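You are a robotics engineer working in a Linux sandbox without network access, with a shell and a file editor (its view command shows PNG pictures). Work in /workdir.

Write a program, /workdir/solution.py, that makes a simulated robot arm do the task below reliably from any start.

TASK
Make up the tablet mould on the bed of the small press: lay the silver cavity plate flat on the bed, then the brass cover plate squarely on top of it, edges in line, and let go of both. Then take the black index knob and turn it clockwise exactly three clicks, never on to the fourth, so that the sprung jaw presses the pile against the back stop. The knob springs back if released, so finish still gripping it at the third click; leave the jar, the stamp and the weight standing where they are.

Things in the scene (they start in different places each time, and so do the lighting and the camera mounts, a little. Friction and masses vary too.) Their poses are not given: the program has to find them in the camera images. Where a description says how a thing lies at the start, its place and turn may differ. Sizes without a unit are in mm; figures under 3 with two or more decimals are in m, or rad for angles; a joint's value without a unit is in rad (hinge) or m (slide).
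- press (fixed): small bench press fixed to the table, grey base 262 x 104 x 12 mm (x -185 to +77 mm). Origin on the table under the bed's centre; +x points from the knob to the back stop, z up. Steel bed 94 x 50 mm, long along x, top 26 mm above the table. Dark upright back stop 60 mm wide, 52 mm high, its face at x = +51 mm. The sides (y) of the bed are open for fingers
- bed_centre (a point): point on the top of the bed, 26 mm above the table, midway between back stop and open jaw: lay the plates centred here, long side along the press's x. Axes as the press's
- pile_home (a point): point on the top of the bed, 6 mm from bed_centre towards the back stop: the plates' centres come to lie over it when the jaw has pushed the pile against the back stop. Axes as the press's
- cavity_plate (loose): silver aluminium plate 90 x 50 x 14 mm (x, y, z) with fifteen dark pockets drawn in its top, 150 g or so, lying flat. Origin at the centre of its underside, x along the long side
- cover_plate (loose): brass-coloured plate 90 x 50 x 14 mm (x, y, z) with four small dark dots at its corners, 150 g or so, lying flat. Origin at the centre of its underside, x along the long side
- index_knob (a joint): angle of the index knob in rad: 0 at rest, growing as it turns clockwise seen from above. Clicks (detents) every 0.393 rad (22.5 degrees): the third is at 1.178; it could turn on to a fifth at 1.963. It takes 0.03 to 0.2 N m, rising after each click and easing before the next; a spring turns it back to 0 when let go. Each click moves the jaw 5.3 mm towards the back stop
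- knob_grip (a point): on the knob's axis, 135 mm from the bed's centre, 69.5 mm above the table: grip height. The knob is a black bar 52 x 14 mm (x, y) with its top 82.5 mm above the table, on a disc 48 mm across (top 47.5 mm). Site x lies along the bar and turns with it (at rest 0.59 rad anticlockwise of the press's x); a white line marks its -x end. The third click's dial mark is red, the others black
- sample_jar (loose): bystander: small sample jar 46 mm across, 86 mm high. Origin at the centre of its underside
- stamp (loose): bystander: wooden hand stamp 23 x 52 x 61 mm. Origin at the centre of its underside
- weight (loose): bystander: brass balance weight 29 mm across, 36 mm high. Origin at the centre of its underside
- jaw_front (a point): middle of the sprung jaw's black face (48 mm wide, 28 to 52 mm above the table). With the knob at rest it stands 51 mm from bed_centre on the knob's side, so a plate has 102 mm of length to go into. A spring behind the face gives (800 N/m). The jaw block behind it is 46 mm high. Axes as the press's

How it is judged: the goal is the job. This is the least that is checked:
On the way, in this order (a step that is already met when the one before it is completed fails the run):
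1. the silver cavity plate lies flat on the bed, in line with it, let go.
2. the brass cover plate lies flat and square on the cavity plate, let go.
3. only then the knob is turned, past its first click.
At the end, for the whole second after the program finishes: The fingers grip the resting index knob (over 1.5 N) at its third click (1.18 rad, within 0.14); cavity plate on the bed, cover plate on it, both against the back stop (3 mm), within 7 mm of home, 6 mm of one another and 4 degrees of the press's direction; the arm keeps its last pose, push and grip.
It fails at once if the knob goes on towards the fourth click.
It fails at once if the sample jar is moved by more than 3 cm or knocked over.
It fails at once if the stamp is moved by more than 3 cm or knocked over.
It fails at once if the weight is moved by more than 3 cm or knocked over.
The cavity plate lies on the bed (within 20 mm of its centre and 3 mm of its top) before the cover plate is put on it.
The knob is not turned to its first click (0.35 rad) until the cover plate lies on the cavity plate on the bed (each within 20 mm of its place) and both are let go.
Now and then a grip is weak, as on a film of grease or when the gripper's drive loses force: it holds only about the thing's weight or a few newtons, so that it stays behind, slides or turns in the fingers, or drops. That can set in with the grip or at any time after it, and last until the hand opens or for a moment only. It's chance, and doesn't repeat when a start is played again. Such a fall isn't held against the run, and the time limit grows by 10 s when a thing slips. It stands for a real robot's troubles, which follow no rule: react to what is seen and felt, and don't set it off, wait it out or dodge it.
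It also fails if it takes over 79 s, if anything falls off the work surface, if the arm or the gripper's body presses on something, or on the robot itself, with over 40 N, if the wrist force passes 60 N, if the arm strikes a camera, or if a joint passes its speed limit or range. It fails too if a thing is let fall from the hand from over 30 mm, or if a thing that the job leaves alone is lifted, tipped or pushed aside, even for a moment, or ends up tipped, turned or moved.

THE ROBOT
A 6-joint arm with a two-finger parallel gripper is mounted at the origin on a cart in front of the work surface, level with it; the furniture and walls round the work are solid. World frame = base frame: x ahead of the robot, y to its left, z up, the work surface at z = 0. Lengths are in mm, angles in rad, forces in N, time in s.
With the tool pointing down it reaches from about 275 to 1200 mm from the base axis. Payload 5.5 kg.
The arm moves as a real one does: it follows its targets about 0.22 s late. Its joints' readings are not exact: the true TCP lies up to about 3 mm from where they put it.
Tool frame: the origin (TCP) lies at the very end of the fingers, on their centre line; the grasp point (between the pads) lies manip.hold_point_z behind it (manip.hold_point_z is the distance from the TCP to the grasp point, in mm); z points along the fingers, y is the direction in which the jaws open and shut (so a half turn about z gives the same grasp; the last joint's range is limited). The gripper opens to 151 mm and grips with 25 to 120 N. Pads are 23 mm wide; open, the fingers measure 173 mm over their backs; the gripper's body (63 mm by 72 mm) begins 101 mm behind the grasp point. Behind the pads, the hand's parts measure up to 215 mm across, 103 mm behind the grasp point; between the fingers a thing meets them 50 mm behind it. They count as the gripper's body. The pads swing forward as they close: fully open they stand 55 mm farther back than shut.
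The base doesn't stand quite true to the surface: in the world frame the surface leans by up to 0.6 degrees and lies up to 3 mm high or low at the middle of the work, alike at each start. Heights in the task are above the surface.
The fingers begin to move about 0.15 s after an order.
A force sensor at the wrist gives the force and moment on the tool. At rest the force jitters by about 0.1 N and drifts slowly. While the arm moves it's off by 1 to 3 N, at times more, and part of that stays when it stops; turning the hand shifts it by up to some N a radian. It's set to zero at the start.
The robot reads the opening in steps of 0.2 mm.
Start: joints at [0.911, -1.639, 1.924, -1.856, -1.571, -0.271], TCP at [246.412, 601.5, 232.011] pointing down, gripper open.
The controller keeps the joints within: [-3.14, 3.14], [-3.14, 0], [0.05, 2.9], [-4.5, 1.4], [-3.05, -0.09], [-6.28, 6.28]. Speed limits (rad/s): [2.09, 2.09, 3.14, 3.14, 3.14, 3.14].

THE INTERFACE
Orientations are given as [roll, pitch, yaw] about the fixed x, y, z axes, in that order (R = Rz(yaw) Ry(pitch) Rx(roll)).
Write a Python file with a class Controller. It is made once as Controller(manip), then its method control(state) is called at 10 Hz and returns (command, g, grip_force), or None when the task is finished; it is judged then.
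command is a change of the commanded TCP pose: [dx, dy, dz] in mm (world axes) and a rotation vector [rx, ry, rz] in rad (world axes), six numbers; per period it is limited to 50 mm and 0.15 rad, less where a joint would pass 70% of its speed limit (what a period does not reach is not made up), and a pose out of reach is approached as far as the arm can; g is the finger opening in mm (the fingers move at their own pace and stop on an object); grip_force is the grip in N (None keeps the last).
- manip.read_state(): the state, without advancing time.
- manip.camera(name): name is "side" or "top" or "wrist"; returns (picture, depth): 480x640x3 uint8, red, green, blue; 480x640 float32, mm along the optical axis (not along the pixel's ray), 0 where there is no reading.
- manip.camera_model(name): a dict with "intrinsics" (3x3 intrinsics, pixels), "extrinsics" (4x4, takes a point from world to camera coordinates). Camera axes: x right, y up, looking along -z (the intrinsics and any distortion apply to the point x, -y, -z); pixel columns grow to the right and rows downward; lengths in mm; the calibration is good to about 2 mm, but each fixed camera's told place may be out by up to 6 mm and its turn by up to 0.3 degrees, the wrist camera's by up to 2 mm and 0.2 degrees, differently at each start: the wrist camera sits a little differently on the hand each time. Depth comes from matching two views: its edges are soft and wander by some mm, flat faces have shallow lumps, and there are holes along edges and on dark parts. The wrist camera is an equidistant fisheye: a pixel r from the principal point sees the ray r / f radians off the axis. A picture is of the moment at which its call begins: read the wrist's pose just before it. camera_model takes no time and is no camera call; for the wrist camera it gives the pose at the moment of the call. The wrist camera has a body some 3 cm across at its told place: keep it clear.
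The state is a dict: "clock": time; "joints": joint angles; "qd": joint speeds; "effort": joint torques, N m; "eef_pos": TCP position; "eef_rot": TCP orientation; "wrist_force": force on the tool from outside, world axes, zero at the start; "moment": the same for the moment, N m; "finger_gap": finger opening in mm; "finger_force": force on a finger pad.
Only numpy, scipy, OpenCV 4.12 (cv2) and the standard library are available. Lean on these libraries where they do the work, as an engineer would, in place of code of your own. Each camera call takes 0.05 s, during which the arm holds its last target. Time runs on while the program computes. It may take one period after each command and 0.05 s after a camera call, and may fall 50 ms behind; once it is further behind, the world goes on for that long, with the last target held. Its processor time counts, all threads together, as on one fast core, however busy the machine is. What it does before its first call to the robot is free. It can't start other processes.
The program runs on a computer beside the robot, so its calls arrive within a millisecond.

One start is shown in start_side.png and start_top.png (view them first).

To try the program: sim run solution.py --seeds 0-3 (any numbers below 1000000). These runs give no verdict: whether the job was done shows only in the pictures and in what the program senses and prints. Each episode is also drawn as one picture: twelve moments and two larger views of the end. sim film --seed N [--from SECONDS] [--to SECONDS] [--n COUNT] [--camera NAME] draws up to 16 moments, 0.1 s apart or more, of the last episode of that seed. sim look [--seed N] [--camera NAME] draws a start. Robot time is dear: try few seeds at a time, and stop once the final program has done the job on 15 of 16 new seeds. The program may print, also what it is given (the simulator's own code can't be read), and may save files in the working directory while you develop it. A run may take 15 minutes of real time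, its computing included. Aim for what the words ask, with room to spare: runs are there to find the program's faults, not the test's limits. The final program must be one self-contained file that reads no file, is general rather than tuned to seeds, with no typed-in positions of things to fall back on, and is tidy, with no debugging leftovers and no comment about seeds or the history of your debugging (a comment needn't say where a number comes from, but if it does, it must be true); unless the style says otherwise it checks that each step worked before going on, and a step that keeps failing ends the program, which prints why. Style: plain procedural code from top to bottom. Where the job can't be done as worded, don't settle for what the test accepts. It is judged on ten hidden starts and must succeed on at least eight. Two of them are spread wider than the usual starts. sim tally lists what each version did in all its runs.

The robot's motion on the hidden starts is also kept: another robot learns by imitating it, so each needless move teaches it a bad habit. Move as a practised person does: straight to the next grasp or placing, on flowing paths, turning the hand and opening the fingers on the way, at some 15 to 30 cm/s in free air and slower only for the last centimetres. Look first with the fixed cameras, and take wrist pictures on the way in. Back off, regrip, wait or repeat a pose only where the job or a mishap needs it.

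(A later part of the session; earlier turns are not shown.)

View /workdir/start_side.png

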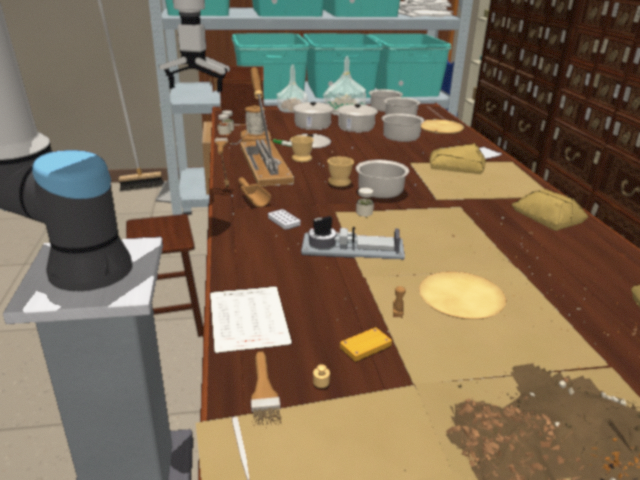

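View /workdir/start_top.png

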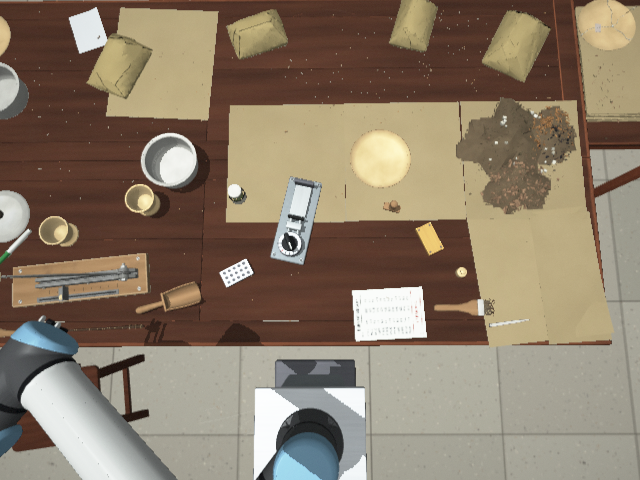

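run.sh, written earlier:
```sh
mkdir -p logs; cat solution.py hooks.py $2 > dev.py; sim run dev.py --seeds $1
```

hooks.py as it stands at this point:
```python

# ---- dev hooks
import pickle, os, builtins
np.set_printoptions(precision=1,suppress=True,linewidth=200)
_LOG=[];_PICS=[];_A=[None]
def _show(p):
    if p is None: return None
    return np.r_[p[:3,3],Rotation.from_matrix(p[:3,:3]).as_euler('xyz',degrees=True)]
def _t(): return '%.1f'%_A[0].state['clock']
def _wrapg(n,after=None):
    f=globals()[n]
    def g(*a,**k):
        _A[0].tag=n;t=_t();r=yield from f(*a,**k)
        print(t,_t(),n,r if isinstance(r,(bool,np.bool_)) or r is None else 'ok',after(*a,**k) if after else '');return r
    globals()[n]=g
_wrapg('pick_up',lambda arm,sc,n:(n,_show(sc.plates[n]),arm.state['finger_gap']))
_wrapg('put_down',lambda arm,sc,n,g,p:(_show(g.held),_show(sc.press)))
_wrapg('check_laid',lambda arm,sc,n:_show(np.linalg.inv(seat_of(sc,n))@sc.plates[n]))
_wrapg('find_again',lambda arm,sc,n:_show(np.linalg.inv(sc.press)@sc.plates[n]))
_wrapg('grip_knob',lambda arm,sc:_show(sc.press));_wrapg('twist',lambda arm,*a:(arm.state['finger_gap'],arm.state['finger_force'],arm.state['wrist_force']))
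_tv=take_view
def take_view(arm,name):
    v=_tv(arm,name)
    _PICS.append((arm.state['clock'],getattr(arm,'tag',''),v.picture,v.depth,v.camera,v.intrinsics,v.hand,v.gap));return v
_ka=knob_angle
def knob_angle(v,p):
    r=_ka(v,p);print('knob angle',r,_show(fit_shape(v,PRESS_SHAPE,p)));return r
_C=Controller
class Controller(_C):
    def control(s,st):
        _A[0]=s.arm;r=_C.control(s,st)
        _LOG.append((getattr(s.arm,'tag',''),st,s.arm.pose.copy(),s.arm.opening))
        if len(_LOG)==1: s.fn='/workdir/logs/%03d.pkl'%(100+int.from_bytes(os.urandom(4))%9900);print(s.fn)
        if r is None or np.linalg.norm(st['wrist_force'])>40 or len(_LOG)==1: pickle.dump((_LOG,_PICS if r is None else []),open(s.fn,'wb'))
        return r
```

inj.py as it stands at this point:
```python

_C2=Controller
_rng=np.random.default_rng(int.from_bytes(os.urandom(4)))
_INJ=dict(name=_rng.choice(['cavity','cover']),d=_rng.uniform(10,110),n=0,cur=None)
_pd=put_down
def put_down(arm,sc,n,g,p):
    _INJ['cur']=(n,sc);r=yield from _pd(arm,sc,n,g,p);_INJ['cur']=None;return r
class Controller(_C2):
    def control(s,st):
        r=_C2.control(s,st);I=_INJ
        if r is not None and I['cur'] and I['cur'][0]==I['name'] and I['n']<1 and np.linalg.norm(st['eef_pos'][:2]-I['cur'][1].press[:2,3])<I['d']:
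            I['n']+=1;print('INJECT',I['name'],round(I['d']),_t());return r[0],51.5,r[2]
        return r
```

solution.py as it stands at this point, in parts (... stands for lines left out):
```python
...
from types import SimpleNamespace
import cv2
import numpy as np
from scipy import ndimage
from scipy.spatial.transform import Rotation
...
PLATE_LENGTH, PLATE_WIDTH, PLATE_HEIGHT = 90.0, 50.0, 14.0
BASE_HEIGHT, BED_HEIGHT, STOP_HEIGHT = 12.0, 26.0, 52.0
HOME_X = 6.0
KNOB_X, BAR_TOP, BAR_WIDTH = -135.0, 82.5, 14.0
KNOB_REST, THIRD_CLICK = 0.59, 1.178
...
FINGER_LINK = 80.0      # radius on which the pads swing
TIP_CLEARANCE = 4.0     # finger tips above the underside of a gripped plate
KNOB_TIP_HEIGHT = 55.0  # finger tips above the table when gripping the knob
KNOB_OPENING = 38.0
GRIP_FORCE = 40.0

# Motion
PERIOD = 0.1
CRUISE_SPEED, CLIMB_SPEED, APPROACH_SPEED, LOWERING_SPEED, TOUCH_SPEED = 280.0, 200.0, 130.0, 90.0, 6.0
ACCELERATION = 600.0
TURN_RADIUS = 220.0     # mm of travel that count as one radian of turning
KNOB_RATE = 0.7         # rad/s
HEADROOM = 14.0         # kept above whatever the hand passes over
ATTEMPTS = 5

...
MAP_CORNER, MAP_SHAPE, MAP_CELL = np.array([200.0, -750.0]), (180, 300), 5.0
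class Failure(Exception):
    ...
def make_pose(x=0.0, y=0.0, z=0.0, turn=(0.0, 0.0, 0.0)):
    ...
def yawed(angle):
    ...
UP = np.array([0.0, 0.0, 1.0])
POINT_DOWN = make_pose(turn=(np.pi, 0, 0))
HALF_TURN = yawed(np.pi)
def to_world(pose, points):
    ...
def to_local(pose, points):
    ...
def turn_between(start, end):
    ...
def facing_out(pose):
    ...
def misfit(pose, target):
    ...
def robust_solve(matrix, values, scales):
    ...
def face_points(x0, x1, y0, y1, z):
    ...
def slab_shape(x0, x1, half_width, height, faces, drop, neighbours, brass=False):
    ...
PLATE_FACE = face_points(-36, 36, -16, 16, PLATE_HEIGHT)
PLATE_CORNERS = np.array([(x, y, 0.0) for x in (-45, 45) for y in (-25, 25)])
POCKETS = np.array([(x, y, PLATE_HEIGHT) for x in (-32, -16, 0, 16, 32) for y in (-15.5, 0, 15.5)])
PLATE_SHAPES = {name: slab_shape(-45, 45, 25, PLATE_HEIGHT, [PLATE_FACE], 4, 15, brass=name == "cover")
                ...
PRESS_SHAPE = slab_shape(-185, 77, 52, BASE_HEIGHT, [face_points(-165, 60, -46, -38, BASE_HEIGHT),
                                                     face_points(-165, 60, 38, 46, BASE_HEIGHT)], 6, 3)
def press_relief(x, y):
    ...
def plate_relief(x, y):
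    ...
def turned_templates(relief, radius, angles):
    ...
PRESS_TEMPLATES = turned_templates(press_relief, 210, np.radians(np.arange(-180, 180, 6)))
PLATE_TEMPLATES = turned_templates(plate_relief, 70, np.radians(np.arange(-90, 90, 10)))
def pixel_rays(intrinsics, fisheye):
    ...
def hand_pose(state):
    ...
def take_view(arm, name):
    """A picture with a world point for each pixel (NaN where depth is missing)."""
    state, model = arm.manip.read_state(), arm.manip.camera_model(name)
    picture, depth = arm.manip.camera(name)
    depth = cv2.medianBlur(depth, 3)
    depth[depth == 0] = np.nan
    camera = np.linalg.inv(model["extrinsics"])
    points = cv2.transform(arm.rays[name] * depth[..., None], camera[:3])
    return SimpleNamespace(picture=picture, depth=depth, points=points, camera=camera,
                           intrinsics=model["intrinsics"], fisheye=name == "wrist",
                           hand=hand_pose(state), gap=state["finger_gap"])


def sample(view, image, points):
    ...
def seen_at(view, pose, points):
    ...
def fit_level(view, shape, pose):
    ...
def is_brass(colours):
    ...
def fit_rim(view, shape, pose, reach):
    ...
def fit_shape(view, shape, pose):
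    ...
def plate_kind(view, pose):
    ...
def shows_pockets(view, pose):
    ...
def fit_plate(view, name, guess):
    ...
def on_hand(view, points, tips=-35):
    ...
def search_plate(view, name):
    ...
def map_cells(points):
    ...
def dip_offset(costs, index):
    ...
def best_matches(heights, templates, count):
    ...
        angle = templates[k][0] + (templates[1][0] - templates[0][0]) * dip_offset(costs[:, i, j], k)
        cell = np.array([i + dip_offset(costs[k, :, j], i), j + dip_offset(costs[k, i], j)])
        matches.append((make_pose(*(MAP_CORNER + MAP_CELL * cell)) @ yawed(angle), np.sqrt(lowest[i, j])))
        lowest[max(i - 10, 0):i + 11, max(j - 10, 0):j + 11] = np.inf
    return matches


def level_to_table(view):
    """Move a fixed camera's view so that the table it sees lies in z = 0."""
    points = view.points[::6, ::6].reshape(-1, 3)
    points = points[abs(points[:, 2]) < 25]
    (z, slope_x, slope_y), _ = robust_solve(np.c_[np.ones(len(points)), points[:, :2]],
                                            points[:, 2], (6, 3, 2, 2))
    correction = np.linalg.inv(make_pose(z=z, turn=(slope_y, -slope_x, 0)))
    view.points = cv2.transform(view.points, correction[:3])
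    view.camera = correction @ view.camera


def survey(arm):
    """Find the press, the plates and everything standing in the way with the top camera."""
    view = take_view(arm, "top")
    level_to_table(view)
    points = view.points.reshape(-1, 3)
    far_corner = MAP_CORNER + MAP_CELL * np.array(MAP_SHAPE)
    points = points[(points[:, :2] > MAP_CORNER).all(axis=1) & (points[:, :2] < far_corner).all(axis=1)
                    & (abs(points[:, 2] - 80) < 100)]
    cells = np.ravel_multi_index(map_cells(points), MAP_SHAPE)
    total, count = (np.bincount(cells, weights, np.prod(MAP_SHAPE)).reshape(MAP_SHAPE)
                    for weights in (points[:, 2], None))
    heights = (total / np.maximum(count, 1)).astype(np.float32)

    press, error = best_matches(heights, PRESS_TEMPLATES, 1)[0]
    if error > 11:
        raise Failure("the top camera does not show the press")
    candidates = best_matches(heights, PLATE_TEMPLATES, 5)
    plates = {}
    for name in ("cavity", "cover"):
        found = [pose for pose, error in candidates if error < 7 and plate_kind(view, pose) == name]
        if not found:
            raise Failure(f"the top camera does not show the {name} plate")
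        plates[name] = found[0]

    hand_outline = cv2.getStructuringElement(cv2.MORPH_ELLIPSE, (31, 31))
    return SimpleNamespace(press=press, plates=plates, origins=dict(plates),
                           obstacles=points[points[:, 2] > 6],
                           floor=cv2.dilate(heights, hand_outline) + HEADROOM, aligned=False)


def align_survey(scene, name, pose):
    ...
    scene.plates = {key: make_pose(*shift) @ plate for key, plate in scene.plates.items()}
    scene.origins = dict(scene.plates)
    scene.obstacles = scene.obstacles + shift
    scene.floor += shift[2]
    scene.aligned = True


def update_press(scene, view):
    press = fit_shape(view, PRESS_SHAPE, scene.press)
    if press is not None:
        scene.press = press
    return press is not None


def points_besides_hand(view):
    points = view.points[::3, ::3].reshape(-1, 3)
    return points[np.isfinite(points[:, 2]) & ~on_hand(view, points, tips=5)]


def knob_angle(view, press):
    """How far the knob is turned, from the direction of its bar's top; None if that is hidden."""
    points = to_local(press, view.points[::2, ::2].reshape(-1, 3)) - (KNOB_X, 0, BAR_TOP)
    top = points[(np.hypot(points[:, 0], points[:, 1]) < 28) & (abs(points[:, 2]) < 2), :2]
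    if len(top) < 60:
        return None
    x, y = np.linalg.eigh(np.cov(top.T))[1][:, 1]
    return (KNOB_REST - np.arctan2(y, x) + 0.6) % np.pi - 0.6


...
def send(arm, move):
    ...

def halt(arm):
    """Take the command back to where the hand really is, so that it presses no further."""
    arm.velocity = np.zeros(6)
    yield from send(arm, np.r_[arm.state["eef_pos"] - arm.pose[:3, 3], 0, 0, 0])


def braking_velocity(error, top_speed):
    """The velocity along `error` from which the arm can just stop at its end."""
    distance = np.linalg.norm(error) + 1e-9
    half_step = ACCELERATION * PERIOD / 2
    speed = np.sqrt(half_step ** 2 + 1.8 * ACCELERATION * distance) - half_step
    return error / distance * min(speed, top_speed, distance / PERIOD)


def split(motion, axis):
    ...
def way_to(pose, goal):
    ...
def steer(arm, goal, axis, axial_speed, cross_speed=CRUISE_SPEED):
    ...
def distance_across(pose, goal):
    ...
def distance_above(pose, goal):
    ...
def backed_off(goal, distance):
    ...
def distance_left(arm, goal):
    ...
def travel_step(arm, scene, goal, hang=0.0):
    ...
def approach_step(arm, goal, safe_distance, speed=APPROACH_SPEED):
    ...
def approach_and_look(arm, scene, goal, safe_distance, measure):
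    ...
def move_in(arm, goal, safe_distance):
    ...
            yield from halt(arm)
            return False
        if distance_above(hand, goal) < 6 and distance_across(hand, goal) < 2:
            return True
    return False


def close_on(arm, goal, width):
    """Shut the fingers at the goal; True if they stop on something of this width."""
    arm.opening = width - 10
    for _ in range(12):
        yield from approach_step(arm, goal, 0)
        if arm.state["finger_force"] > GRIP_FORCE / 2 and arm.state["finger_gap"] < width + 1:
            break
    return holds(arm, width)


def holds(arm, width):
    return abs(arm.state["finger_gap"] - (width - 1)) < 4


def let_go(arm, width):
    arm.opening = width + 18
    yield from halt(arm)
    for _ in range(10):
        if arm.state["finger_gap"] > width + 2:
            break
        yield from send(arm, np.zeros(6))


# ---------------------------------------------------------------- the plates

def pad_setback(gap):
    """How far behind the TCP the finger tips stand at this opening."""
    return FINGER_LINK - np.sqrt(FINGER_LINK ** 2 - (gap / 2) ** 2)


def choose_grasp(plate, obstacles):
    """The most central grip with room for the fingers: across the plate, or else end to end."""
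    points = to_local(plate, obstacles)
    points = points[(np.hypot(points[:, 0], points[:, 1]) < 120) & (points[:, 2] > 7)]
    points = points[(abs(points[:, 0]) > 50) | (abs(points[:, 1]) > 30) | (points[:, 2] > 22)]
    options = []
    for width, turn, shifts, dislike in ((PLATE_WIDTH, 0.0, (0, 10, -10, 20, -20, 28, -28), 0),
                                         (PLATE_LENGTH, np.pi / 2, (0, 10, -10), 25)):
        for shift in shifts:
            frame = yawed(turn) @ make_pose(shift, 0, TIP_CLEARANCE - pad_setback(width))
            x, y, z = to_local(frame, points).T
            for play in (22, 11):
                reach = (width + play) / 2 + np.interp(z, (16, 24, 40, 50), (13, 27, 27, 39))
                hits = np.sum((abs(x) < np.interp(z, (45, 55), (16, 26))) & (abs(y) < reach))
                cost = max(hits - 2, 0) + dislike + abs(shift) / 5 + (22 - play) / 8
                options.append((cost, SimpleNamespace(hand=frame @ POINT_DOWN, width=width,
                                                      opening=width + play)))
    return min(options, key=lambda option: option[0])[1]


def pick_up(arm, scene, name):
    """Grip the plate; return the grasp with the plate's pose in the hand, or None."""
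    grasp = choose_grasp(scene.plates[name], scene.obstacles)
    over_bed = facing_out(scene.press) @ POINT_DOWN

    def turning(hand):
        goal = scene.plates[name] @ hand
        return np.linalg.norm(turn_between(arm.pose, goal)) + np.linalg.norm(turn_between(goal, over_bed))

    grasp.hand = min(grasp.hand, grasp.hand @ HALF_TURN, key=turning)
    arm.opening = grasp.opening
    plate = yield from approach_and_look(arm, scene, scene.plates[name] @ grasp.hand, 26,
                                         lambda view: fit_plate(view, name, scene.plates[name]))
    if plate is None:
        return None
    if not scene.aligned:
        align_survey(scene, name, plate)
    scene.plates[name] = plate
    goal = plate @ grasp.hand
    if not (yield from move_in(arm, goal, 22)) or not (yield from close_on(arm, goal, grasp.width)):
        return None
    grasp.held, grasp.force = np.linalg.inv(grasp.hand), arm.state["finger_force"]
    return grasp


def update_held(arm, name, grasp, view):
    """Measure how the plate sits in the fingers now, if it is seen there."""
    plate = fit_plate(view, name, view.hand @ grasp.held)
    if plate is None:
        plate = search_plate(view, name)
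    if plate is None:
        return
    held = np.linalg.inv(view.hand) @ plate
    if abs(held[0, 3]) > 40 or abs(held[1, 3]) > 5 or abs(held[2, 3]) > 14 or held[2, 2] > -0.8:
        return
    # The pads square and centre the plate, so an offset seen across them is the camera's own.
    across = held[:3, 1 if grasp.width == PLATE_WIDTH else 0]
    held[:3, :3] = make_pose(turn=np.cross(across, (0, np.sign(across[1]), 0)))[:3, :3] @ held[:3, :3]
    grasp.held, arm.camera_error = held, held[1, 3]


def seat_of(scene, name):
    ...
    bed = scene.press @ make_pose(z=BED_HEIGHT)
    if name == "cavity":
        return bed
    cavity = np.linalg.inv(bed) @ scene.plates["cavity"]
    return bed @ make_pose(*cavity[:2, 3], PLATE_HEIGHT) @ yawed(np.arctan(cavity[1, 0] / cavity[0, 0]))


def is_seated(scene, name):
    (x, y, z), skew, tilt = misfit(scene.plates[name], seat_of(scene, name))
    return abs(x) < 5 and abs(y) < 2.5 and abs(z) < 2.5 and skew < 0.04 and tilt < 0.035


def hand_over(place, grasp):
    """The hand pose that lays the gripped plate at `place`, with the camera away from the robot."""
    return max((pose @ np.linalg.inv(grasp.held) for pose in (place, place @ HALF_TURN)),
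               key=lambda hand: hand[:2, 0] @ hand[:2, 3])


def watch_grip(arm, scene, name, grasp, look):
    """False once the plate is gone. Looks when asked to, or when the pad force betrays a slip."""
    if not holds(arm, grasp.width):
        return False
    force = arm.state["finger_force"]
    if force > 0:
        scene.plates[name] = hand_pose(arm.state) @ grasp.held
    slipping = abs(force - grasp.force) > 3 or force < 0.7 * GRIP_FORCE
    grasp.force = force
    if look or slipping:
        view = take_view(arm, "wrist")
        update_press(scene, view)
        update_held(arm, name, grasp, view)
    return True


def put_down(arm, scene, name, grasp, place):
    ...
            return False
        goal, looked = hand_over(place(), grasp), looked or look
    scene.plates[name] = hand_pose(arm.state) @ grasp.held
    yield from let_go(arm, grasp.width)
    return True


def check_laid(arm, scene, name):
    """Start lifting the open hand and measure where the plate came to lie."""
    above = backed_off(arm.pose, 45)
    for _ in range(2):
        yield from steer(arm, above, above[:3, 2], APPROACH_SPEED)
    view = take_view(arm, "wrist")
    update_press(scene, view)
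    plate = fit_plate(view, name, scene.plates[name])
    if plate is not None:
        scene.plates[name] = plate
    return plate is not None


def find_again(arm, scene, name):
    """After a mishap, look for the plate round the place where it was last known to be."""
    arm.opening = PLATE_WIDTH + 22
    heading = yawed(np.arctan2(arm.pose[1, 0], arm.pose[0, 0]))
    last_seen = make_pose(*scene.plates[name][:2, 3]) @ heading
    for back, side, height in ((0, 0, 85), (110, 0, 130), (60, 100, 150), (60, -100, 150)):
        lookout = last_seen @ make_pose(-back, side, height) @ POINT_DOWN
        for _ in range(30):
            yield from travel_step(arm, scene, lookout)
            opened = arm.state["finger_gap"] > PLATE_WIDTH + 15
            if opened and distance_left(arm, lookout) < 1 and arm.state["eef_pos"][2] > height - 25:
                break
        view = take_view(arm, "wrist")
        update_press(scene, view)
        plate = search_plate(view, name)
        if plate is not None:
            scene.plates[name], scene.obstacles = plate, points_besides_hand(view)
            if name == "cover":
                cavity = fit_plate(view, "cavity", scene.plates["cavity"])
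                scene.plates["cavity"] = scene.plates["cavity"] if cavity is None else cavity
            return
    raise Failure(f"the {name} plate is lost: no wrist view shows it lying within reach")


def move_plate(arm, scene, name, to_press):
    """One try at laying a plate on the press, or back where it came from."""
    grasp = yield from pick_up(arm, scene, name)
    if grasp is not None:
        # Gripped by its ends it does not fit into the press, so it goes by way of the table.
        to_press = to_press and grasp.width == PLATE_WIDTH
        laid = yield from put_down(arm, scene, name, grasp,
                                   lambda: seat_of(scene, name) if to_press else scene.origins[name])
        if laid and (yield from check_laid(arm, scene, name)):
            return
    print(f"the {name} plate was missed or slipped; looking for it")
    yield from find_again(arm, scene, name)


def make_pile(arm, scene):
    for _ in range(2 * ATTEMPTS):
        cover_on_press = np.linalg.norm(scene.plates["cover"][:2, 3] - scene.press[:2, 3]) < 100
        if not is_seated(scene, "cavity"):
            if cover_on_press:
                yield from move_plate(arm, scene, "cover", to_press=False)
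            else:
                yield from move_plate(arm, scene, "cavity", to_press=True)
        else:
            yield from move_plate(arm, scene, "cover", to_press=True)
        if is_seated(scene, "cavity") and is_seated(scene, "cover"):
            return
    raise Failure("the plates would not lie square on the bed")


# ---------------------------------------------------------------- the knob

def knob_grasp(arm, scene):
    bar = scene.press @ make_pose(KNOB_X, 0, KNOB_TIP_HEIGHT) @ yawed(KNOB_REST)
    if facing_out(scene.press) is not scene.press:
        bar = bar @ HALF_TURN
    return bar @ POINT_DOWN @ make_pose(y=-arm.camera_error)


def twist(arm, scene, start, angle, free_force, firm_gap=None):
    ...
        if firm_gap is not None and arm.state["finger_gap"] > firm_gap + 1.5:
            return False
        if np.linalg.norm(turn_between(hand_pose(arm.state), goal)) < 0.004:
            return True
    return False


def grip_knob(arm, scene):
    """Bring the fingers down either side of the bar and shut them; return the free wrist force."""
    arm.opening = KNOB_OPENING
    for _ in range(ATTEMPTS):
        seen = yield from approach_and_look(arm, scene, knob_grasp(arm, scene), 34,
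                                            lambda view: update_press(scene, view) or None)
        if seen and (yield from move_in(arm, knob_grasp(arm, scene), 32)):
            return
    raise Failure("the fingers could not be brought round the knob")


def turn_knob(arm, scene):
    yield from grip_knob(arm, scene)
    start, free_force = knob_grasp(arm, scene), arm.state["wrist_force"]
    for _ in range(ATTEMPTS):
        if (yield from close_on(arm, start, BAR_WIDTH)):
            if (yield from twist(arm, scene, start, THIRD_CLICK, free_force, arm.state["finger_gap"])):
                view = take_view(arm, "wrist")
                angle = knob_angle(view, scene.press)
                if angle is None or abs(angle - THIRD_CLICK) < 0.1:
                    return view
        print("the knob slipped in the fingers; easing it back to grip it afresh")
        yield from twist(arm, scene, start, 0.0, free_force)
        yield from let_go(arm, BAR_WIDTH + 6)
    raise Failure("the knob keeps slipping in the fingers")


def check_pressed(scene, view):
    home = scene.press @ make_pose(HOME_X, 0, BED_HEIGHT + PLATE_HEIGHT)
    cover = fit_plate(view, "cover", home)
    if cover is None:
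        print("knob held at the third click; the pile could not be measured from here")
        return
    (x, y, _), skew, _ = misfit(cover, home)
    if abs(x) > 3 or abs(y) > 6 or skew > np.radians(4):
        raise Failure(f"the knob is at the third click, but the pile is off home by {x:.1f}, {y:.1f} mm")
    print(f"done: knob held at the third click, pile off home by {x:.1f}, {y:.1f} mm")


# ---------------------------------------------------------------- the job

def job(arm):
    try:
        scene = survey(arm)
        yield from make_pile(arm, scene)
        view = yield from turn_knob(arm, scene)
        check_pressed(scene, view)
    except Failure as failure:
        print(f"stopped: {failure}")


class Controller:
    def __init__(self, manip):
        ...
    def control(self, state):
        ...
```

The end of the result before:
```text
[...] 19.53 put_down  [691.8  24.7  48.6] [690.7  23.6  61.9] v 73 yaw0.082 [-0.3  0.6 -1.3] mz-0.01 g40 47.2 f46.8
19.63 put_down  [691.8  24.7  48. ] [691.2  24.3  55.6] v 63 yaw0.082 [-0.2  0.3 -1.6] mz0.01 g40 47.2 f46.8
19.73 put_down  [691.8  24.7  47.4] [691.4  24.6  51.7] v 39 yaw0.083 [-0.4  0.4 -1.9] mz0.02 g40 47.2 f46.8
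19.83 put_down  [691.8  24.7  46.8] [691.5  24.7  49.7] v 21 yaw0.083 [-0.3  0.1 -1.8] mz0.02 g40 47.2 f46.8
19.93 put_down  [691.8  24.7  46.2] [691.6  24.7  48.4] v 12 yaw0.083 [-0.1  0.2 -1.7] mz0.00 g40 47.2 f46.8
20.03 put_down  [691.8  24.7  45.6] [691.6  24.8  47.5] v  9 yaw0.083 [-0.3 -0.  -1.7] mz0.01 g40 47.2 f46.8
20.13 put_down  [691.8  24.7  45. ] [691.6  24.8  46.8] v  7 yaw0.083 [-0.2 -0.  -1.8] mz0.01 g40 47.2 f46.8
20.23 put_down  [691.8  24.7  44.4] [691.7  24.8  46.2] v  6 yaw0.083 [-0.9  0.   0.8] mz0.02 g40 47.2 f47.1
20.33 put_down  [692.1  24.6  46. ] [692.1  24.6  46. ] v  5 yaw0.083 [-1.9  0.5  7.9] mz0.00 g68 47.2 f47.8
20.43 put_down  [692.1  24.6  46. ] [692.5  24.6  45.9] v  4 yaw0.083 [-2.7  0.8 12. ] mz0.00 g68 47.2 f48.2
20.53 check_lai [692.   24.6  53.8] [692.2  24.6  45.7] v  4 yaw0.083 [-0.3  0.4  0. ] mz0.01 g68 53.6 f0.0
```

```bash
cd /workdir; python3 - <<'E'
s=open('solution.py').read()
def rep(a,b):
    global s
    assert s.count(a)==1,(s.count(a),a)
    s=s.replace(a,b)
def between(a,b,t):
    global s
    i=s.index(a);j=s.index(b,i);s=s[:i]+t+s[j:]

rep('''    camera = np.linalg.inv(model["extrinsics"])
''','''    hand, camera = hand_pose(state), np.linalg.inv(model["extrinsics"])
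    if name == "wrist":
        camera[:3, 3] -= arm.camera_error * hand[:3, 1]
''')
rep('hand=hand_pose(state), gap=','hand=hand, gap=')
between("def level_to_table","def survey",'''def move_view(view, correction):
    view.points = cv2.transform(view.points, correction[:3])
    view.camera = correction @ view.camera


def level_to_table(view):
    """Move a fixed camera's view so that the table it sees lies in z = 0."""
    points = view.points[::6, ::6].reshape(-1, 3)
    points = points[abs(points[:, 2]) < 25]
    (z, slope_x, slope_y), _ = robust_solve(np.c_[np.ones(len(points)), points[:, :2]],
                                            points[:, 2], (6, 3, 2, 2))
    move_view(view, np.linalg.inv(make_pose(z=z, turn=(slope_y, -slope_x, 0))))


def outside(points, pose, x0, x1, half_width):
    x, y, _ = to_local(pose, points).T
    return (x < x0) | (x > x1) | (abs(y) > half_width)


''')
between("    hand_outline =","def update_press",'''    standing = points[points[:, 2] > 6]
    is_clutter = outside(standing, press, -192, 84, 59)
    for plate in plates.values():
        is_clutter &= outside(standing, plate, -51, 51, 31)
    hand_outline = cv2.getStructuringElement(cv2.MORPH_ELLIPSE, (31, 31))
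    return SimpleNamespace(
        press=press, plates=plates,
        origins=dict(plates),                                  # free places on the table
        seated=dict.fromkeys(plates, False),
        clutter=standing[is_clutter],                          # points on bystanders and other things
        nearby=dict.fromkeys(plates, standing[~is_clutter]),   # points on the press and the plates
        floor=cv2.dilate(heights, hand_outline) + HEADROOM,    # lowest safe travel height per cell
        aligned=False)


def align_survey(scene, name, pose):
    """Shift all that the top camera found by its error at the first plate seen from the wrist."""
    shift = pose[:3, 3] - scene.plates[name][:3, 3]
    scene.press = make_pose(*shift) @ scene.press
    scene.plates = {key: make_pose(*shift) @ plate for key, plate in scene.plates.items()}
    scene.origins = dict(scene.plates)
    scene.clutter = scene.clutter + shift
    scene.nearby = {key: points + shift for key, points in scene.nearby.items()}
    scene.floor += shift[2]
    scene.aligned = True


''')
between("def points_besides_hand","def knob_angle",'''def points_besides_hand(view):
    points = view.points[::3, ::3]
    hand = on_hand(view, points.reshape(-1, 3), tips=5).reshape(points.shape[:2])
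    return points[np.isfinite(points[..., 2]) & ~ndimage.binary_dilation(hand, iterations=3)]


''')
rep("choose_grasp(scene.plates[name], scene.obstacles)","choose_grasp(scene.plates[name], np.vstack([scene.clutter, scene.nearby[name]]))")
between("def halt","def braking",'''def halt(arm, lift=0.0):
    """Take the command back to where the hand really is, or `lift` above that, at once."""
    arm.velocity = np.zeros(6)
    yield from send(arm, np.r_[arm.state["eef_pos"] + lift * UP - arm.pose[:3, 3], 0, 0, 0])


''')
between("def close_on","# ---------------------------------------------------------------- the plates",'''def holds(arm, width):
    return abs(arm.state["finger_gap"] - (width - 1)) < 4


def grips_firmly(arm, width):
    return arm.state["finger_gap"] < width and arm.state["finger_force"] > 0.7 * GRIP_FORCE


def let_go(arm, width, play=18):
    arm.opening = width + play
    yield from halt(arm)
    for _ in range(10):
        if arm.state["finger_gap"] > width + 3:
            break
        yield from send(arm, np.zeros(6))


def close_on(arm, goal, width):
    """Shut the fingers at the goal, afresh if the grip feels weak; True once it is firm."""
    for _ in range(3):
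        arm.opening = width - 8
        for _ in range(9):
            yield from approach_step(arm, goal, 0)
            if grips_firmly(arm, width):
                return holds(arm, width)
        if not holds(arm, width):
            break
        print("the grip feels weak; gripping afresh")
        yield from let_go(arm, width)
    return False


''')
rep('''    grasp.held, arm.camera_error = held, held[1, 3]
''','''    arm.camera_error += held[1, 3]
    move_view(view, make_pose(*(-held[1, 3] * view.hand[:3, 1])))
    held[1, 3] = 0
    grasp.held = held
''')
rep("@ POINT_DOWN @ make_pose(y=-arm.camera_error)","@ POINT_DOWN")
s=s.replace("knob_grasp(arm, scene)","knob_grasp(scene)")
between("def is_seated","def hand_over",'''def record_plate(scene, name, plate, view):
    """Note where a plate lies, what stands round it, and whether it is where it belongs."""
    scene.plates[name], scene.nearby[name] = plate, points_besides_hand(view)
    (x, y, z), skew, tilt = misfit(plate, seat_of(scene, name))
    scene.seated[name] = abs(x) < 5 and abs(y) < 2.5 and abs(z) < 2.5 and skew < 0.04 and tilt < 0.035


''')
between("def watch_grip","def check_laid",'''def feel_grip(arm, scene, name, grasp):
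    """Follow the gripped plate; True if the pad force has jumped, as it does in a slip."""
    force = arm.state["finger_force"]
    if force > 0:
        scene.plates[name] = hand_pose(arm.state) @ grasp.held
    jumped, grasp.force = abs(force - grasp.force) > 4, force
    return jumped


def look_past_plate(arm, scene, name, grasp):
    """Measure the plate in the fingers and the press beyond it; True if the press was seen."""
    view = take_view(arm, "wrist")
    update_held(arm, name, grasp, view)
    return update_press(scene, view)


def carry(arm, scene, name, grasp, place):
    """Carry the gripped plate to above `place()`; False if it is lost on the way."""
    goal, looked = hand_over(place(), grasp), False
    while distance_left(arm, goal) > 12:
        hang = max(0.0, to_world(grasp.held, PLATE_CORNERS)[:, 2].max())
        yield from travel_step(arm, scene, make_pose(z=stop_clearance(scene, place())) @ goal, hang)
        slipped = feel_grip(arm, scene, name, grasp)
        if not holds(arm, grasp.width):
            return False
        near = distance_left(arm, goal) < 70
        if slipped or (near and not looked):
            looked = look_past_plate(arm, scene, name, grasp) and near
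            goal = hand_over(place(), grasp)
    return True


def stop_clearance(scene, place):
    """How far above its place a plate passes over the jaw and the back stop."""
    return STOP_HEIGHT + 6 - to_local(scene.press, place[:3, 3])[2]


def lower(arm, scene, name, grasp, place):
    """Lower the plate to `place()`, the last millimetres by feel; False if it is lost on the way."""
    free_force, looked = arm.state["wrist_force"][2], False
    goal = hand_over(place(), grasp)
    for _ in range(60):
        above, off_line = arm.pose[2, 3] - goal[2, 3], distance_left(arm, goal)
        if above < 2.7 and off_line < 1:
            yield from steer(arm, make_pose(z=-4) @ goal, UP, TOUCH_SPEED)
        else:
            clearance = np.clip(12 * (off_line - 1), 2.5, stop_clearance(scene, place()))
            speed = min(APPROACH_SPEED, 15 + 2.4 * abs(above))
            yield from steer(arm, make_pose(z=clearance) @ goal, UP, speed)
        height = arm.state["eef_pos"][2] - goal[2, 3]
        slipped = feel_grip(arm, scene, name, grasp)
        if arm.state["wrist_force"][2] - free_force > 3.5 or height < -2:
            return True
        if slipped:
            # The plate may have landed already: keep the fingers from coming down on it.
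            yield from halt(arm, lift=5)
        if not holds(arm, grasp.width):
            return False
        if slipped or (height < 36 and not looked):
            look_past_plate(arm, scene, name, grasp)
            goal, looked = hand_over(place(), grasp), height < 36
    raise Failure(f"the {name} plate could not be set down")


''')
rep('''    if plate is not None:
        scene.plates[name] = plate
    return plate is not None
''','''    if plate is not None:
        record_plate(scene, name, plate, view)
    return plate is not None
''')
between("            scene.plates[name], scene.obstacles =","    raise Failure(f\"the {name} plate is lost",'''            if name == "cover" and scene.seated["cavity"]:
                check_cavity(scene, view)
            record_plate(scene, name, plate, view)
            return
''')
rep('''def find_again''','''def check_cavity(scene, view):
    """Note the cavity plate's new place if the falling cover is seen to have knocked it aside."""
    plate = fit_plate(view, "cavity", scene.plates["cavity"])
    if plate is not None:
        offset, skew, _ = misfit(plate, scene.plates["cavity"])
        if np.linalg.norm(offset[:2]) > 3 or skew > 0.04:
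            record_plate(scene, "cavity", plate, view)


def find_again''')
between("def move_plate","# ---------------------------------------------------------------- the knob",'''def move_plate(arm, scene, name, to_press):
    """One try at laying a plate on the press, or else back where it came from."""
    grasp = yield from pick_up(arm, scene, name)

    def place():
        # Gripped by its ends it does not fit into the press, so it goes by way of the table.
        return seat_of(scene, name) if to_press and grasp.width == PLATE_WIDTH else scene.origins[name]

    if (grasp is not None and (yield from carry(arm, scene, name, grasp, place))
            and (yield from lower(arm, scene, name, grasp, place))):
        yield from let_go(arm, grasp.width)
        if (yield from check_laid(arm, scene, name)):
            return
    print(f"the {name} plate was missed or slipped; looking for it")
    yield from find_again(arm, scene, name)


def make_pile(arm, scene):
    for _ in range(2 * ATTEMPTS):
        if scene.seated["cavity"]:
            yield from move_plate(arm, scene, "cover", to_press=True)
        elif np.linalg.norm(scene.plates["cover"][:2, 3] - scene.press[:2, 3]) < 80:
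            yield from move_plate(arm, scene, "cover", to_press=False)
        else:
            yield from move_plate(arm, scene, "cavity", to_press=True)
        if all(scene.seated.values()):
            return
    raise Failure("the plates would not lie square on the bed")


''')
between("def twist","def grip_knob",'''def twist(arm, start, free_force):
    """Turn the gripped knob to the third click, giving way to side loads; True once it is there.

    While the grip is weak the knob is eased back instead; False once it is back at rest.
    """
    slips, was_firm = 0, True
    for _ in range(100):
        firm = grips_firmly(arm, BAR_WIDTH) and slips < 3
        slips, was_firm = slips + (was_firm and not firm), firm
        goal = start @ yawed(THIRD_CLICK if firm else 0.0)
        if np.linalg.norm(turn_between(hand_pose(arm.state), goal)) < 0.004:
            return firm
        load = arm.state["wrist_force"] - free_force
        goal[:3, 3] = arm.pose[:3, 3] + np.clip(0.025 * (load - np.clip(load, -3, 3)), -0.6, 0.6)
        yield from steer(arm, goal, goal[:3, 2], APPROACH_SPEED, KNOB_RATE * TURN_RADIUS)
    raise Failure("the knob will not turn")


''')
rep('''def grip_knob(arm, scene):
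    """Bring the fingers down either side of the bar and shut them; return the free wrist force."""''','''def reach_knob(arm, scene):
    """Bring the open fingers down either side of the bar."""''')
between("def turn_knob","def check_pressed",'''def turn_knob(arm, scene):
    yield from reach_knob(arm, scene)
    start, free_force = knob_grasp(scene), arm.state["wrist_force"]
    for _ in range(ATTEMPTS):
        if (yield from close_on(arm, start, BAR_WIDTH)) and (yield from twist(arm, start, free_force)):
            return
        print("the knob slipped in the fingers; gripping it afresh")
        yield from let_go(arm, BAR_WIDTH)
    raise Failure("the knob keeps slipping in the fingers")


''')
between("def check_pressed","# ---------------------------------------------------------------- the job",'''def check_result(arm, scene):
    """A last wrist picture: the knob should stand at its third click and the pile at home."""
    view = take_view(arm, "wrist")
    angle = knob_angle(view, scene.press)
    home = scene.press @ make_pose(HOME_X, 0, BED_HEIGHT + PLATE_HEIGHT)
    cover = fit_plate(view, "cover", home)
    if angle is None or cover is None:
        raise Failure("the knob is turned and held, but the last picture does not confirm the result")
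    (x, y, _), skew, _ = misfit(cover, home)
    result = f"knob at {angle:.2f} rad, pile off home by {x:.1f}, {y:.1f} mm and {np.degrees(skew):.1f} deg"
    if abs(angle - THIRD_CLICK) > 0.1 or abs(x) > 3 or abs(y) > 6 or skew > np.radians(4):
        raise Failure(result)
    print(f"done: {result}")


''')
rep('''        view = yield from turn_knob(arm, scene)
        check_pressed(scene, view)''','''        yield from turn_knob(arm, scene)
        check_result(arm, scene)''')
rep("APPROACH_SPEED, LOWERING_SPEED, TOUCH_SPEED = 280.0, 200.0, 130.0, 90.0, 6.0","APPROACH_SPEED, TOUCH_SPEED = 280.0, 200.0, 130.0, 6.0")
open('solution.py','w').write(s)

h=open('hooks.py').read()
h=h.replace("_wrapg('put_down',","_wrapg('carry');_wrapg('lower',").replace("'grip_knob'","'reach_knob'")
h=h.replace("print('knob angle',r,_show(fit_shape(v,PRESS_SHAPE,p)));","")
h=h.replace("_show(np.linalg.inv(seat_of(sc,n))@sc.plates[n]))","(_show(np.linalg.inv(seat_of(sc,n))@sc.plates[n]),sc.seated[n],round(arm.camera_error,1)))")
open('hooks.py','w').write(h)
h=open('inj.py').read()
h=h.replace("_pd=put_down\ndef put_down(arm,sc,n,g,p):\n    _INJ['cur']=(n,sc);r=yield from _pd(arm,sc,n,g,p);_INJ['cur']=None;return r","_pd=move_plate\ndef move_plate(arm,sc,n,to_press):\n    _INJ['cur']=(n,sc);r=yield from _pd(arm,sc,n,to_press);_INJ['cur']=None;return r")
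h=h.replace("I['n']<1 and","I['n']<1 and s.arm.tag in('carry','lower') and (st['eef_pos'][2]-I['cur'][1].press[2,3]-26-14*(I['name']=='cover')<I['h'] or I['d']>12) and").replace("d=_rng.uniform(10,110)","d=_rng.uniform(25,75) if _rng.random()<.6 else 11,h=_rng.uniform(8,35)").replace("round(I['d'])","round(I['d']),round(I['h'])")
open('inj.py','w').write(h)
E
bash run.sh 30-37 inj.py
```

```text
seed 30: ran (21.84 s, 0.44 s of it while the program computed)
 peaks (forces smoothed over 0.04 s; joint_speed as a share of its limit): {'wrist_N': 16.84, 'joint_speed': 0.31}
 /workdir/logs/9787.pkl
 0.1 3.9 pick_up ok ('cavity', ([548. , 295.1, -0.1, 0.7, 0.3, -23. ]), 48.192)
 3.9 5.6 carry True 
 5.6 7.2 lower True (([ 0.6, 0. , 0.9, 180. , 0.2, 0. ]), ([596.2, -5.7, -0.9, 0.6, -0.1, 2. ]))
 7.4 7.6 check_laid True (([ 0. , 0.1, 0.1, 0.5, -0.2, -0.5]), np.True_, np.float64(-1.1))
 7.6 10.1 pick_up ok ('cover', ([ 510.7, -264.3, -2.2, 0.2, -0.3, 8.2]), 48.192)
 10.1 11.6 carry True 
 INJECT cover 56 32 11.6
 11.6 12.1 lower False (([ 0.2, 0. , 0.6, -180. , 0. , 0. ]), ([596.4, -6.4, -0.8, 0.6, -0.1, 2.3]))
 the cover plate was missed or slipped; looking for it
 12.1 12.6 find_again None [ -6.3 -3.1 40. 0. 0.2 -179. ]
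 12.6 14.0 pick_up ok ('cover', ([ 590.4, -9.1, 39.3, -0.6, -0. , -177.8]), 48.0)
 14.0 14.0 carry True 
 14.0 15.7 lower True (([ -0. , 0. , 2.1, 180. , -0.1, -180. ]), ([596.3, -6. , -0.9, 0.7, 0.1, 2. ]))
 15.9 16.1 check_laid True (([ -0.7, -0.2, -0.1, -0.1, 0.1, 179.8]), np.True_, np.float64(-1.0))
 16.1 17.8 reach_knob None [598.3 -6.4 -0.5 0.6 0. 2.3]
 18.2 20.5 twist True (12.288, 40.87721407413483, ([ 0.6, -1.8, -0.7]))
 done: knob at 1.17 rad, pile off home by -2.1, -0.5 mm and 0.4 deg
seed 31: ran (20.99 s, 0.34 s of it while the program computed)
 peaks (forces smoothed over 0.04 s; joint_speed as a share of its limit): {'wrist_N': 17.96, 'joint_speed': 0.3}
 /workdir/logs/888.pkl
 0.0 5.5 pick_up ok ('cavity', ([ 613.1, -324.9, -2.2, 0.6, 0.2, -5.7]), 48.0)
 5.5 7.2 carry True 
 7.2 8.6 lower True (([ 0.8, 0. , 0.9, 180. , 0.2, 0. ]), ([632.3, -11.9, -0.7, 0.4, 0.2, -0.9]))
 8.8 9.0 check_laid True (([ 0. , -0.9, 0. , 0.2, -0.1, -0. ]), np.True_, np.float64(1.0))
 9.0 12.1 pick_up ok ('cover', ([580.1, 267.9, 0.3, -0.1, -0.2, 64.8]), 48.0)
 12.1 14.1 carry True 
 INJECT cover 11 25 14.4
 14.1 14.8 lower False (([ 2.9, 0. , 11.6, -180. , 0.1, -0. ]), ([632.1, -11.6, -0.6, 0.5, 0.2, -1.1]))
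 the cover plate was missed or slipped; looking for it
 14.8 15.2 find_again None [ 3.1 -2.5 40.1 -0.2 -0. -179. ]
 15.2 16.9 reach_knob None [634.1 -11.5 -0.4 0.2 0. -1.2]
 17.3 19.6 twist True (12.096, 42.38199591636658, ([-3.3, -6.7, 3.9]))
 done: knob at 1.17 rad, pile off home by -2.0, -4.8 mm and 0.2 deg
seed 32: ran (21.8 s, 0.35 s of it while the program computed)
 peaks (forces smoothed over 0.04 s; joint_speed as a share of its limit): {'wrist_N': 14.36, 'joint_speed': 0.33}
 /workdir/logs/5297.pkl
 0.0 3.8 pick_up ok ('cavity', ([655.2, 282.3, 0.1, 0. , 0.6, -69.6]), 48.0)
 3.8 6.0 carry True 
 6.0 7.7 lower True (([ 0.4, 0. , 0.8, 180. , 0. , -180. ]), ([596.3, 114.7, -0.1, 0.5, 0.3, -5.6]))
 7.8 8.1 check_laid True (([ 0.5, 0.2, 0.1, 0. , 0.3, 179.5]), np.True_, np.float64(-1.2))
 8.1 11.2 pick_up ok ('cover', ([ 614.3, -197.4, -1.4, 0.2, 0.7, -91.8]), 48.0)
 11.2 13.4 carry True 
 INJECT cover 11 13 14.1
 13.4 15.6 lower True (([ -0.7, 0. , 4.1, -180. , 0.5, 0. ]), ([596.2, 114.4, 0.1, 0.6, 0.3, -5.4]))
 15.8 15.9 check_laid True (([ 0.9, 0. , 0.1, 0. , -0.3, -0.4]), np.True_, np.float64(-1.0))
 15.9 17.8 reach_knob None [596.8 114.1 -0.2 0.5 0.2 -5.5]
 18.1 20.4 twist True (12.288, 40.35158157348633, ([ 1. , -4.1, -1.1]))
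 done: knob at 1.16 rad, pile off home by -0.8, -1.2 mm and 0.2 deg
seed 33: ran (22.86 s, 0.41 s of it while the program computed)
 peaks (forces smoothed over 0.04 s; joint_speed as a share of its limit): {'wrist_N': 24.63, 'joint_speed': 0.43}
 /workdir/logs/5734.pkl
 0.0 5.1 pick_up ok ('cavity', ([ 569.6, -193. , -2.1, 0.2, 0.6, -72.8]), 48.192)
 5.1 7.4 carry True 
 7.4 8.9 lower True (([ -0.2, 0. , 0.7, -180. , -0.1, -180. ]), ([564.4, 16.9, -0.9, 0.6, 0.6, -7.7]))
 9.1 9.3 check_laid True (([ 0.9, -0.2, 0. , -0.2, 0.2, 179.8]), np.True_, np.float64(-1.0))
 9.3 12.4 pick_up ok ('cover', ([579.8, 346.6, -0.4, 0.5, -0.3, 73.4]), 48.192)
 12.4 14.6 carry True 
 INJECT cover 11 8 15.2
 14.6 16.7 lower True (([ -0. , 0. , 3.3, 180. , 0.5, 0. ]), ([564.3, 17. , -1.1, 0.6, 0.4, -7.6]))
 16.9 17.1 check_laid True (([ 0.7, -0.1, -0. , -0.1, -0.4, -0.4]), np.True_, np.float64(-0.8))
 17.1 18.8 reach_knob None [565.7 17. -1. 0.6 0.2 -7.4]
 19.2 21.5 twist True (12.288, 42.37247407436371, ([-3.3, -7.1, 1.4]))
 done: knob at 1.17 rad, pile off home by -1.9, -3.6 mm and 0.5 deg
seed 34: ran (21.92 s, 0.37 s of it while the program computed)
 peaks (forces smoothed over 0.04 s; joint_speed as a share of its limit): {'wrist_N': 23.77, 'joint_speed': 0.33}
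 /workdir/logs/7068.pkl
 0.0 3.6 pick_up ok ('cavity', ([554.2, 263.6, 0.4, 0.3, -0.3, 54.2]), 48.0)
 INJECT cavity 66 20 5.2
 3.6 5.3 carry True 
 5.3 5.4 lower True (([ 0.4, 0. , 0.8, 180. , -0. , 0. ]), ([588.2, -42.9, -0.9, 0.3, 0.1, 4.1]))
 5.7 5.9 check_laid False (([-1.3, 38.7, 41.6, -0.3, 0.1, 6.7]), False, np.float64(-1.5))
 the cavity plate was missed or slipped; looking for it
 5.9 6.2 find_again None [ -4.2 95.8 0.1 0. 0.1 -177.5]
 6.2 7.7 pick_up ok ('cavity', ([ 577.2, 52.7, 0.2, -0.1, -0.2, -173.6]), 48.0)
 7.7 8.5 carry True 
 8.5 10.0 lower True (([ 0.1, 0. , 1.3, 180. , -0.2, -180. ]), ([588.6, -42.7, -0.5, 0.4, 0.1, 3.6]))
 10.2 10.4 check_laid True (([ -0.5, 0.1, 0.1, 0.1, 0. , 179.7]), np.True_, np.float64(-1.4))
 10.4 13.0 pick_up ok ('cover', ([ 515.9, -291.5, -1.7, 0.4, 0.2, -34.1]), 48.0)
 13.0 14.5 carry True 
 14.5 15.8 lower True (([ 0.4, 0. , 0.7, -180. , 0.2, 0. ]), ([588.9, -43.8, -0.4, 0.4, 0. , 4.4]))
 16.0 16.2 check_laid True (([ 0. , -0.5, 0. , 0.1, -0.2, -0.1]), np.True_, np.float64(-1.6))
 16.2 17.9 reach_knob None [590.7 -43.9 -0. 0.4 -0. 4.2]
 18.3 20.6 twist True (12.096, 41.18008732795715, ([-1.2, 4. , 0.3]))
 done: knob at 1.19 rad, pile off home by -1.9, 0.3 mm and 0.5 deg
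seed 35: ran (21.22 s, 0.42 s of it while the program computed)
 peaks (forces smoothed over 0.04 s; joint_speed as a share of its limit): {'wrist_N': 22.6, 'joint_speed': 0.32}
 /workdir/logs/7608.pkl
 0.0 3.8 pick_up ok ('cavity', ([528.2, 154.4, -1.3, -0. , 0.5, -76.6]), 48.192)
 3.8 5.9 carry True 
 INJECT cavity 29 31 5.9
 5.9 6.3 lower False (([ 0.3, 0. , 0.8, 180. , 0.2, 180. ]), ([687.3, -76.7, -2.4, 0.7, 0.1, 12.4]))
 the cavity plate was missed or slipped; looking for it
 6.3 6.7 find_again None [ -6.9 3.2 26.1 -0.2 -0.1 179.3]
 6.7 8.0 pick_up ok ('cavity', ([ 679.7, -75.4, 23.6, -0.8, -0.1, -167.8]), 48.192)
 8.0 8.0 carry True 
 8.0 9.1 lower True (([ -0.4, 0. , 0.9, -180. , -0.1, -180. ]), ([687.3, -76.8, -2.6, 0.7, 0.2, 12.5]))
 9.3 9.5 check_laid True (([ 3.5, -0.3, 0.1, 0.2, 0.2, 180. ]), np.True_, np.float64(-0.4))
 9.5 12.1 pick_up ok ('cover', ([ 514.9, -339.2, -3.5, 0.3, -0.4, 33.8]), 48.192)
 12.1 13.7 carry True 
 13.7 15.1 lower True (([ 0.2, 0. , 0.9, -180. , -0.1, 0. ]), ([687.4, -77.5, -2.3, 0.7, -0. , 12.1]))
 15.3 15.5 check_laid True (([-0.1, -0.5, 0. , -0.1, -0.1, 0.2]), np.True_, np.float64(-0.8))
 15.5 17.2 reach_knob None [689.3 -77.7 -2.4 0.6 0. 12.6]
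 17.6 19.9 twist True (12.288, 39.98830854892731, ([-0.5, 4.3, -2. ]))
 done: knob at 1.18 rad, pile off home by -1.9, -0.5 mm and 0.4 deg
seed 36: ran (22.73 s, 0.38 s of it while the program computed)
 peaks (forces smoothed over 0.04 s; joint_speed as a share of its limit): {'wrist_N': 15.62, 'joint_speed': 0.35}
 /workdir/logs/7919.pkl
 0.0 5.2 pick_up ok ('cavity', ([ 496.4, -290.8, -2.5, 0.5, -0.4, 21.9]), 48.192)
 5.2 6.7 carry True 
 6.7 8.2 lower True (([ 0.2, 0. , 0.9, 180. , 0. , 0. ]), ([593.9, -9.5, -1.3, 0.5, 0. , -3. ]))
 8.4 8.6 check_laid True (([ 0.4, -0.3, -0. , 0. , -0. , -1.3]), np.True_, np.float64(-0.4))
 8.6 11.2 pick_up ok ('cover', ([539.6, 272.3, -0.5, 0.3, 0.2, -6.3]), 48.192)
 INJECT cover 65 22 12.6
 11.2 12.7 carry True 
 12.7 13.1 lower False (([ 0.3, 0. , 0.9, -180. , 0.2, 0. ]), ([593.7, -8.4, -1.2, 0.7, 0.1, -3.5]))
 the cover plate was missed or slipped; looking for it
 13.1 13.5 find_again None [ -0.5 15.4 40. 0.1 -0.3 -179.6]
 13.5 14.8 pick_up ok ('cover', ([593.9, 6.2, 38.6, -0.3, 0. , 177.4]), 48.192)
 14.8 15.1 carry True 
 15.1 16.5 lower True (([ 0.4, 0. , 0.7, 180. , -0.1, -180. ]), ([593.7, -8.5, -1.5, 0.5, -0. , -3.2]))
 16.7 16.9 check_laid True (([ 0.5, -0.1, -0.1, 0.1, -0. , 179.9]), np.True_, np.float64(-0.1))
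 16.9 18.7 reach_knob None [595.1 -8.8 -0.9 0.6 0. -3. ]
 19.1 21.4 twist True (12.288, 41.181102991104126, ([-2.4, -4.7, 1.5]))
 done: knob at 1.19 rad, pile off home by -1.7, -2.4 mm and 0.7 deg
seed 37: ran (21.37 s, 0.42 s of it while the program computed)
 peaks (forces smoothed over 0.04 s; joint_speed as a share of its limit): {'wrist_N': 24.11, 'joint_speed': 0.33}
 /workdir/logs/3954.pkl
 0.0 5.4 pick_up ok ('cavity', ([ 489.6, -292. , -2.9, 0.7, -0. , -25.8]), 48.192)
 5.4 7.2 carry True 
 7.2 8.6 lower True (([ 0.8, 0. , 0.8, 180. , 0.1, 0. ]), ([629.4, 16.7, -1.8, 0.4, 0. , 5.7]))
 8.8 9.0 check_laid True (([ 0.3, -0.6, 0. , -0.1, -0.2, -0.1]), np.True_, np.float64(-1.2))
 9.0 11.5 pick_up ok ('cover', ([502.7, 268.7, -0.8, 0.4, 0.2, 10.4]), 48.192)
 11.5 13.0 carry True 
 INJECT cover 11 8 13.7
 13.0 15.2 lower True (([ -1.1, 0. , 3.2, 180. , 0.4, -0. ]), ([629.4, 17. , -1.9, 0.4, 0.1, 5.5]))
 15.4 15.6 check_laid True (([ 0.7, -0.2, 0. , 0.2, -0.1, 0.7]), np.True_, np.float64(-1.1))
 15.6 17.3 reach_knob None [632. 16.7 -1.3 0.5 -0.1 5.5]
 17.7 20.0 twist True (12.288, 41.73614323139191, ([-2.9, -3.2, 1.6]))
 done: knob at 1.18 rad, pile off home by -2.4, -1.6 mm and 0.5 deg
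seed 30 drawn, picture: /workdir/pics/film_37_30.png
seed 31 drawn, picture: /workdir/pics/film_37_31.png
seed 32 drawn, picture: /workdir/pics/film_37_32.png
seed 33 drawn, picture: /workdir/pics/film_37_33.png
seed 34 drawn, picture: /workdir/pics/film_37_34.png
seed 35 drawn, picture: /workdir/pics/film_37_35.png
seed 36 drawn, picture: /workdir/pics/film_37_36.png
seed 37 drawn, picture: /workdir/pics/film_37_37.png
8 run
```

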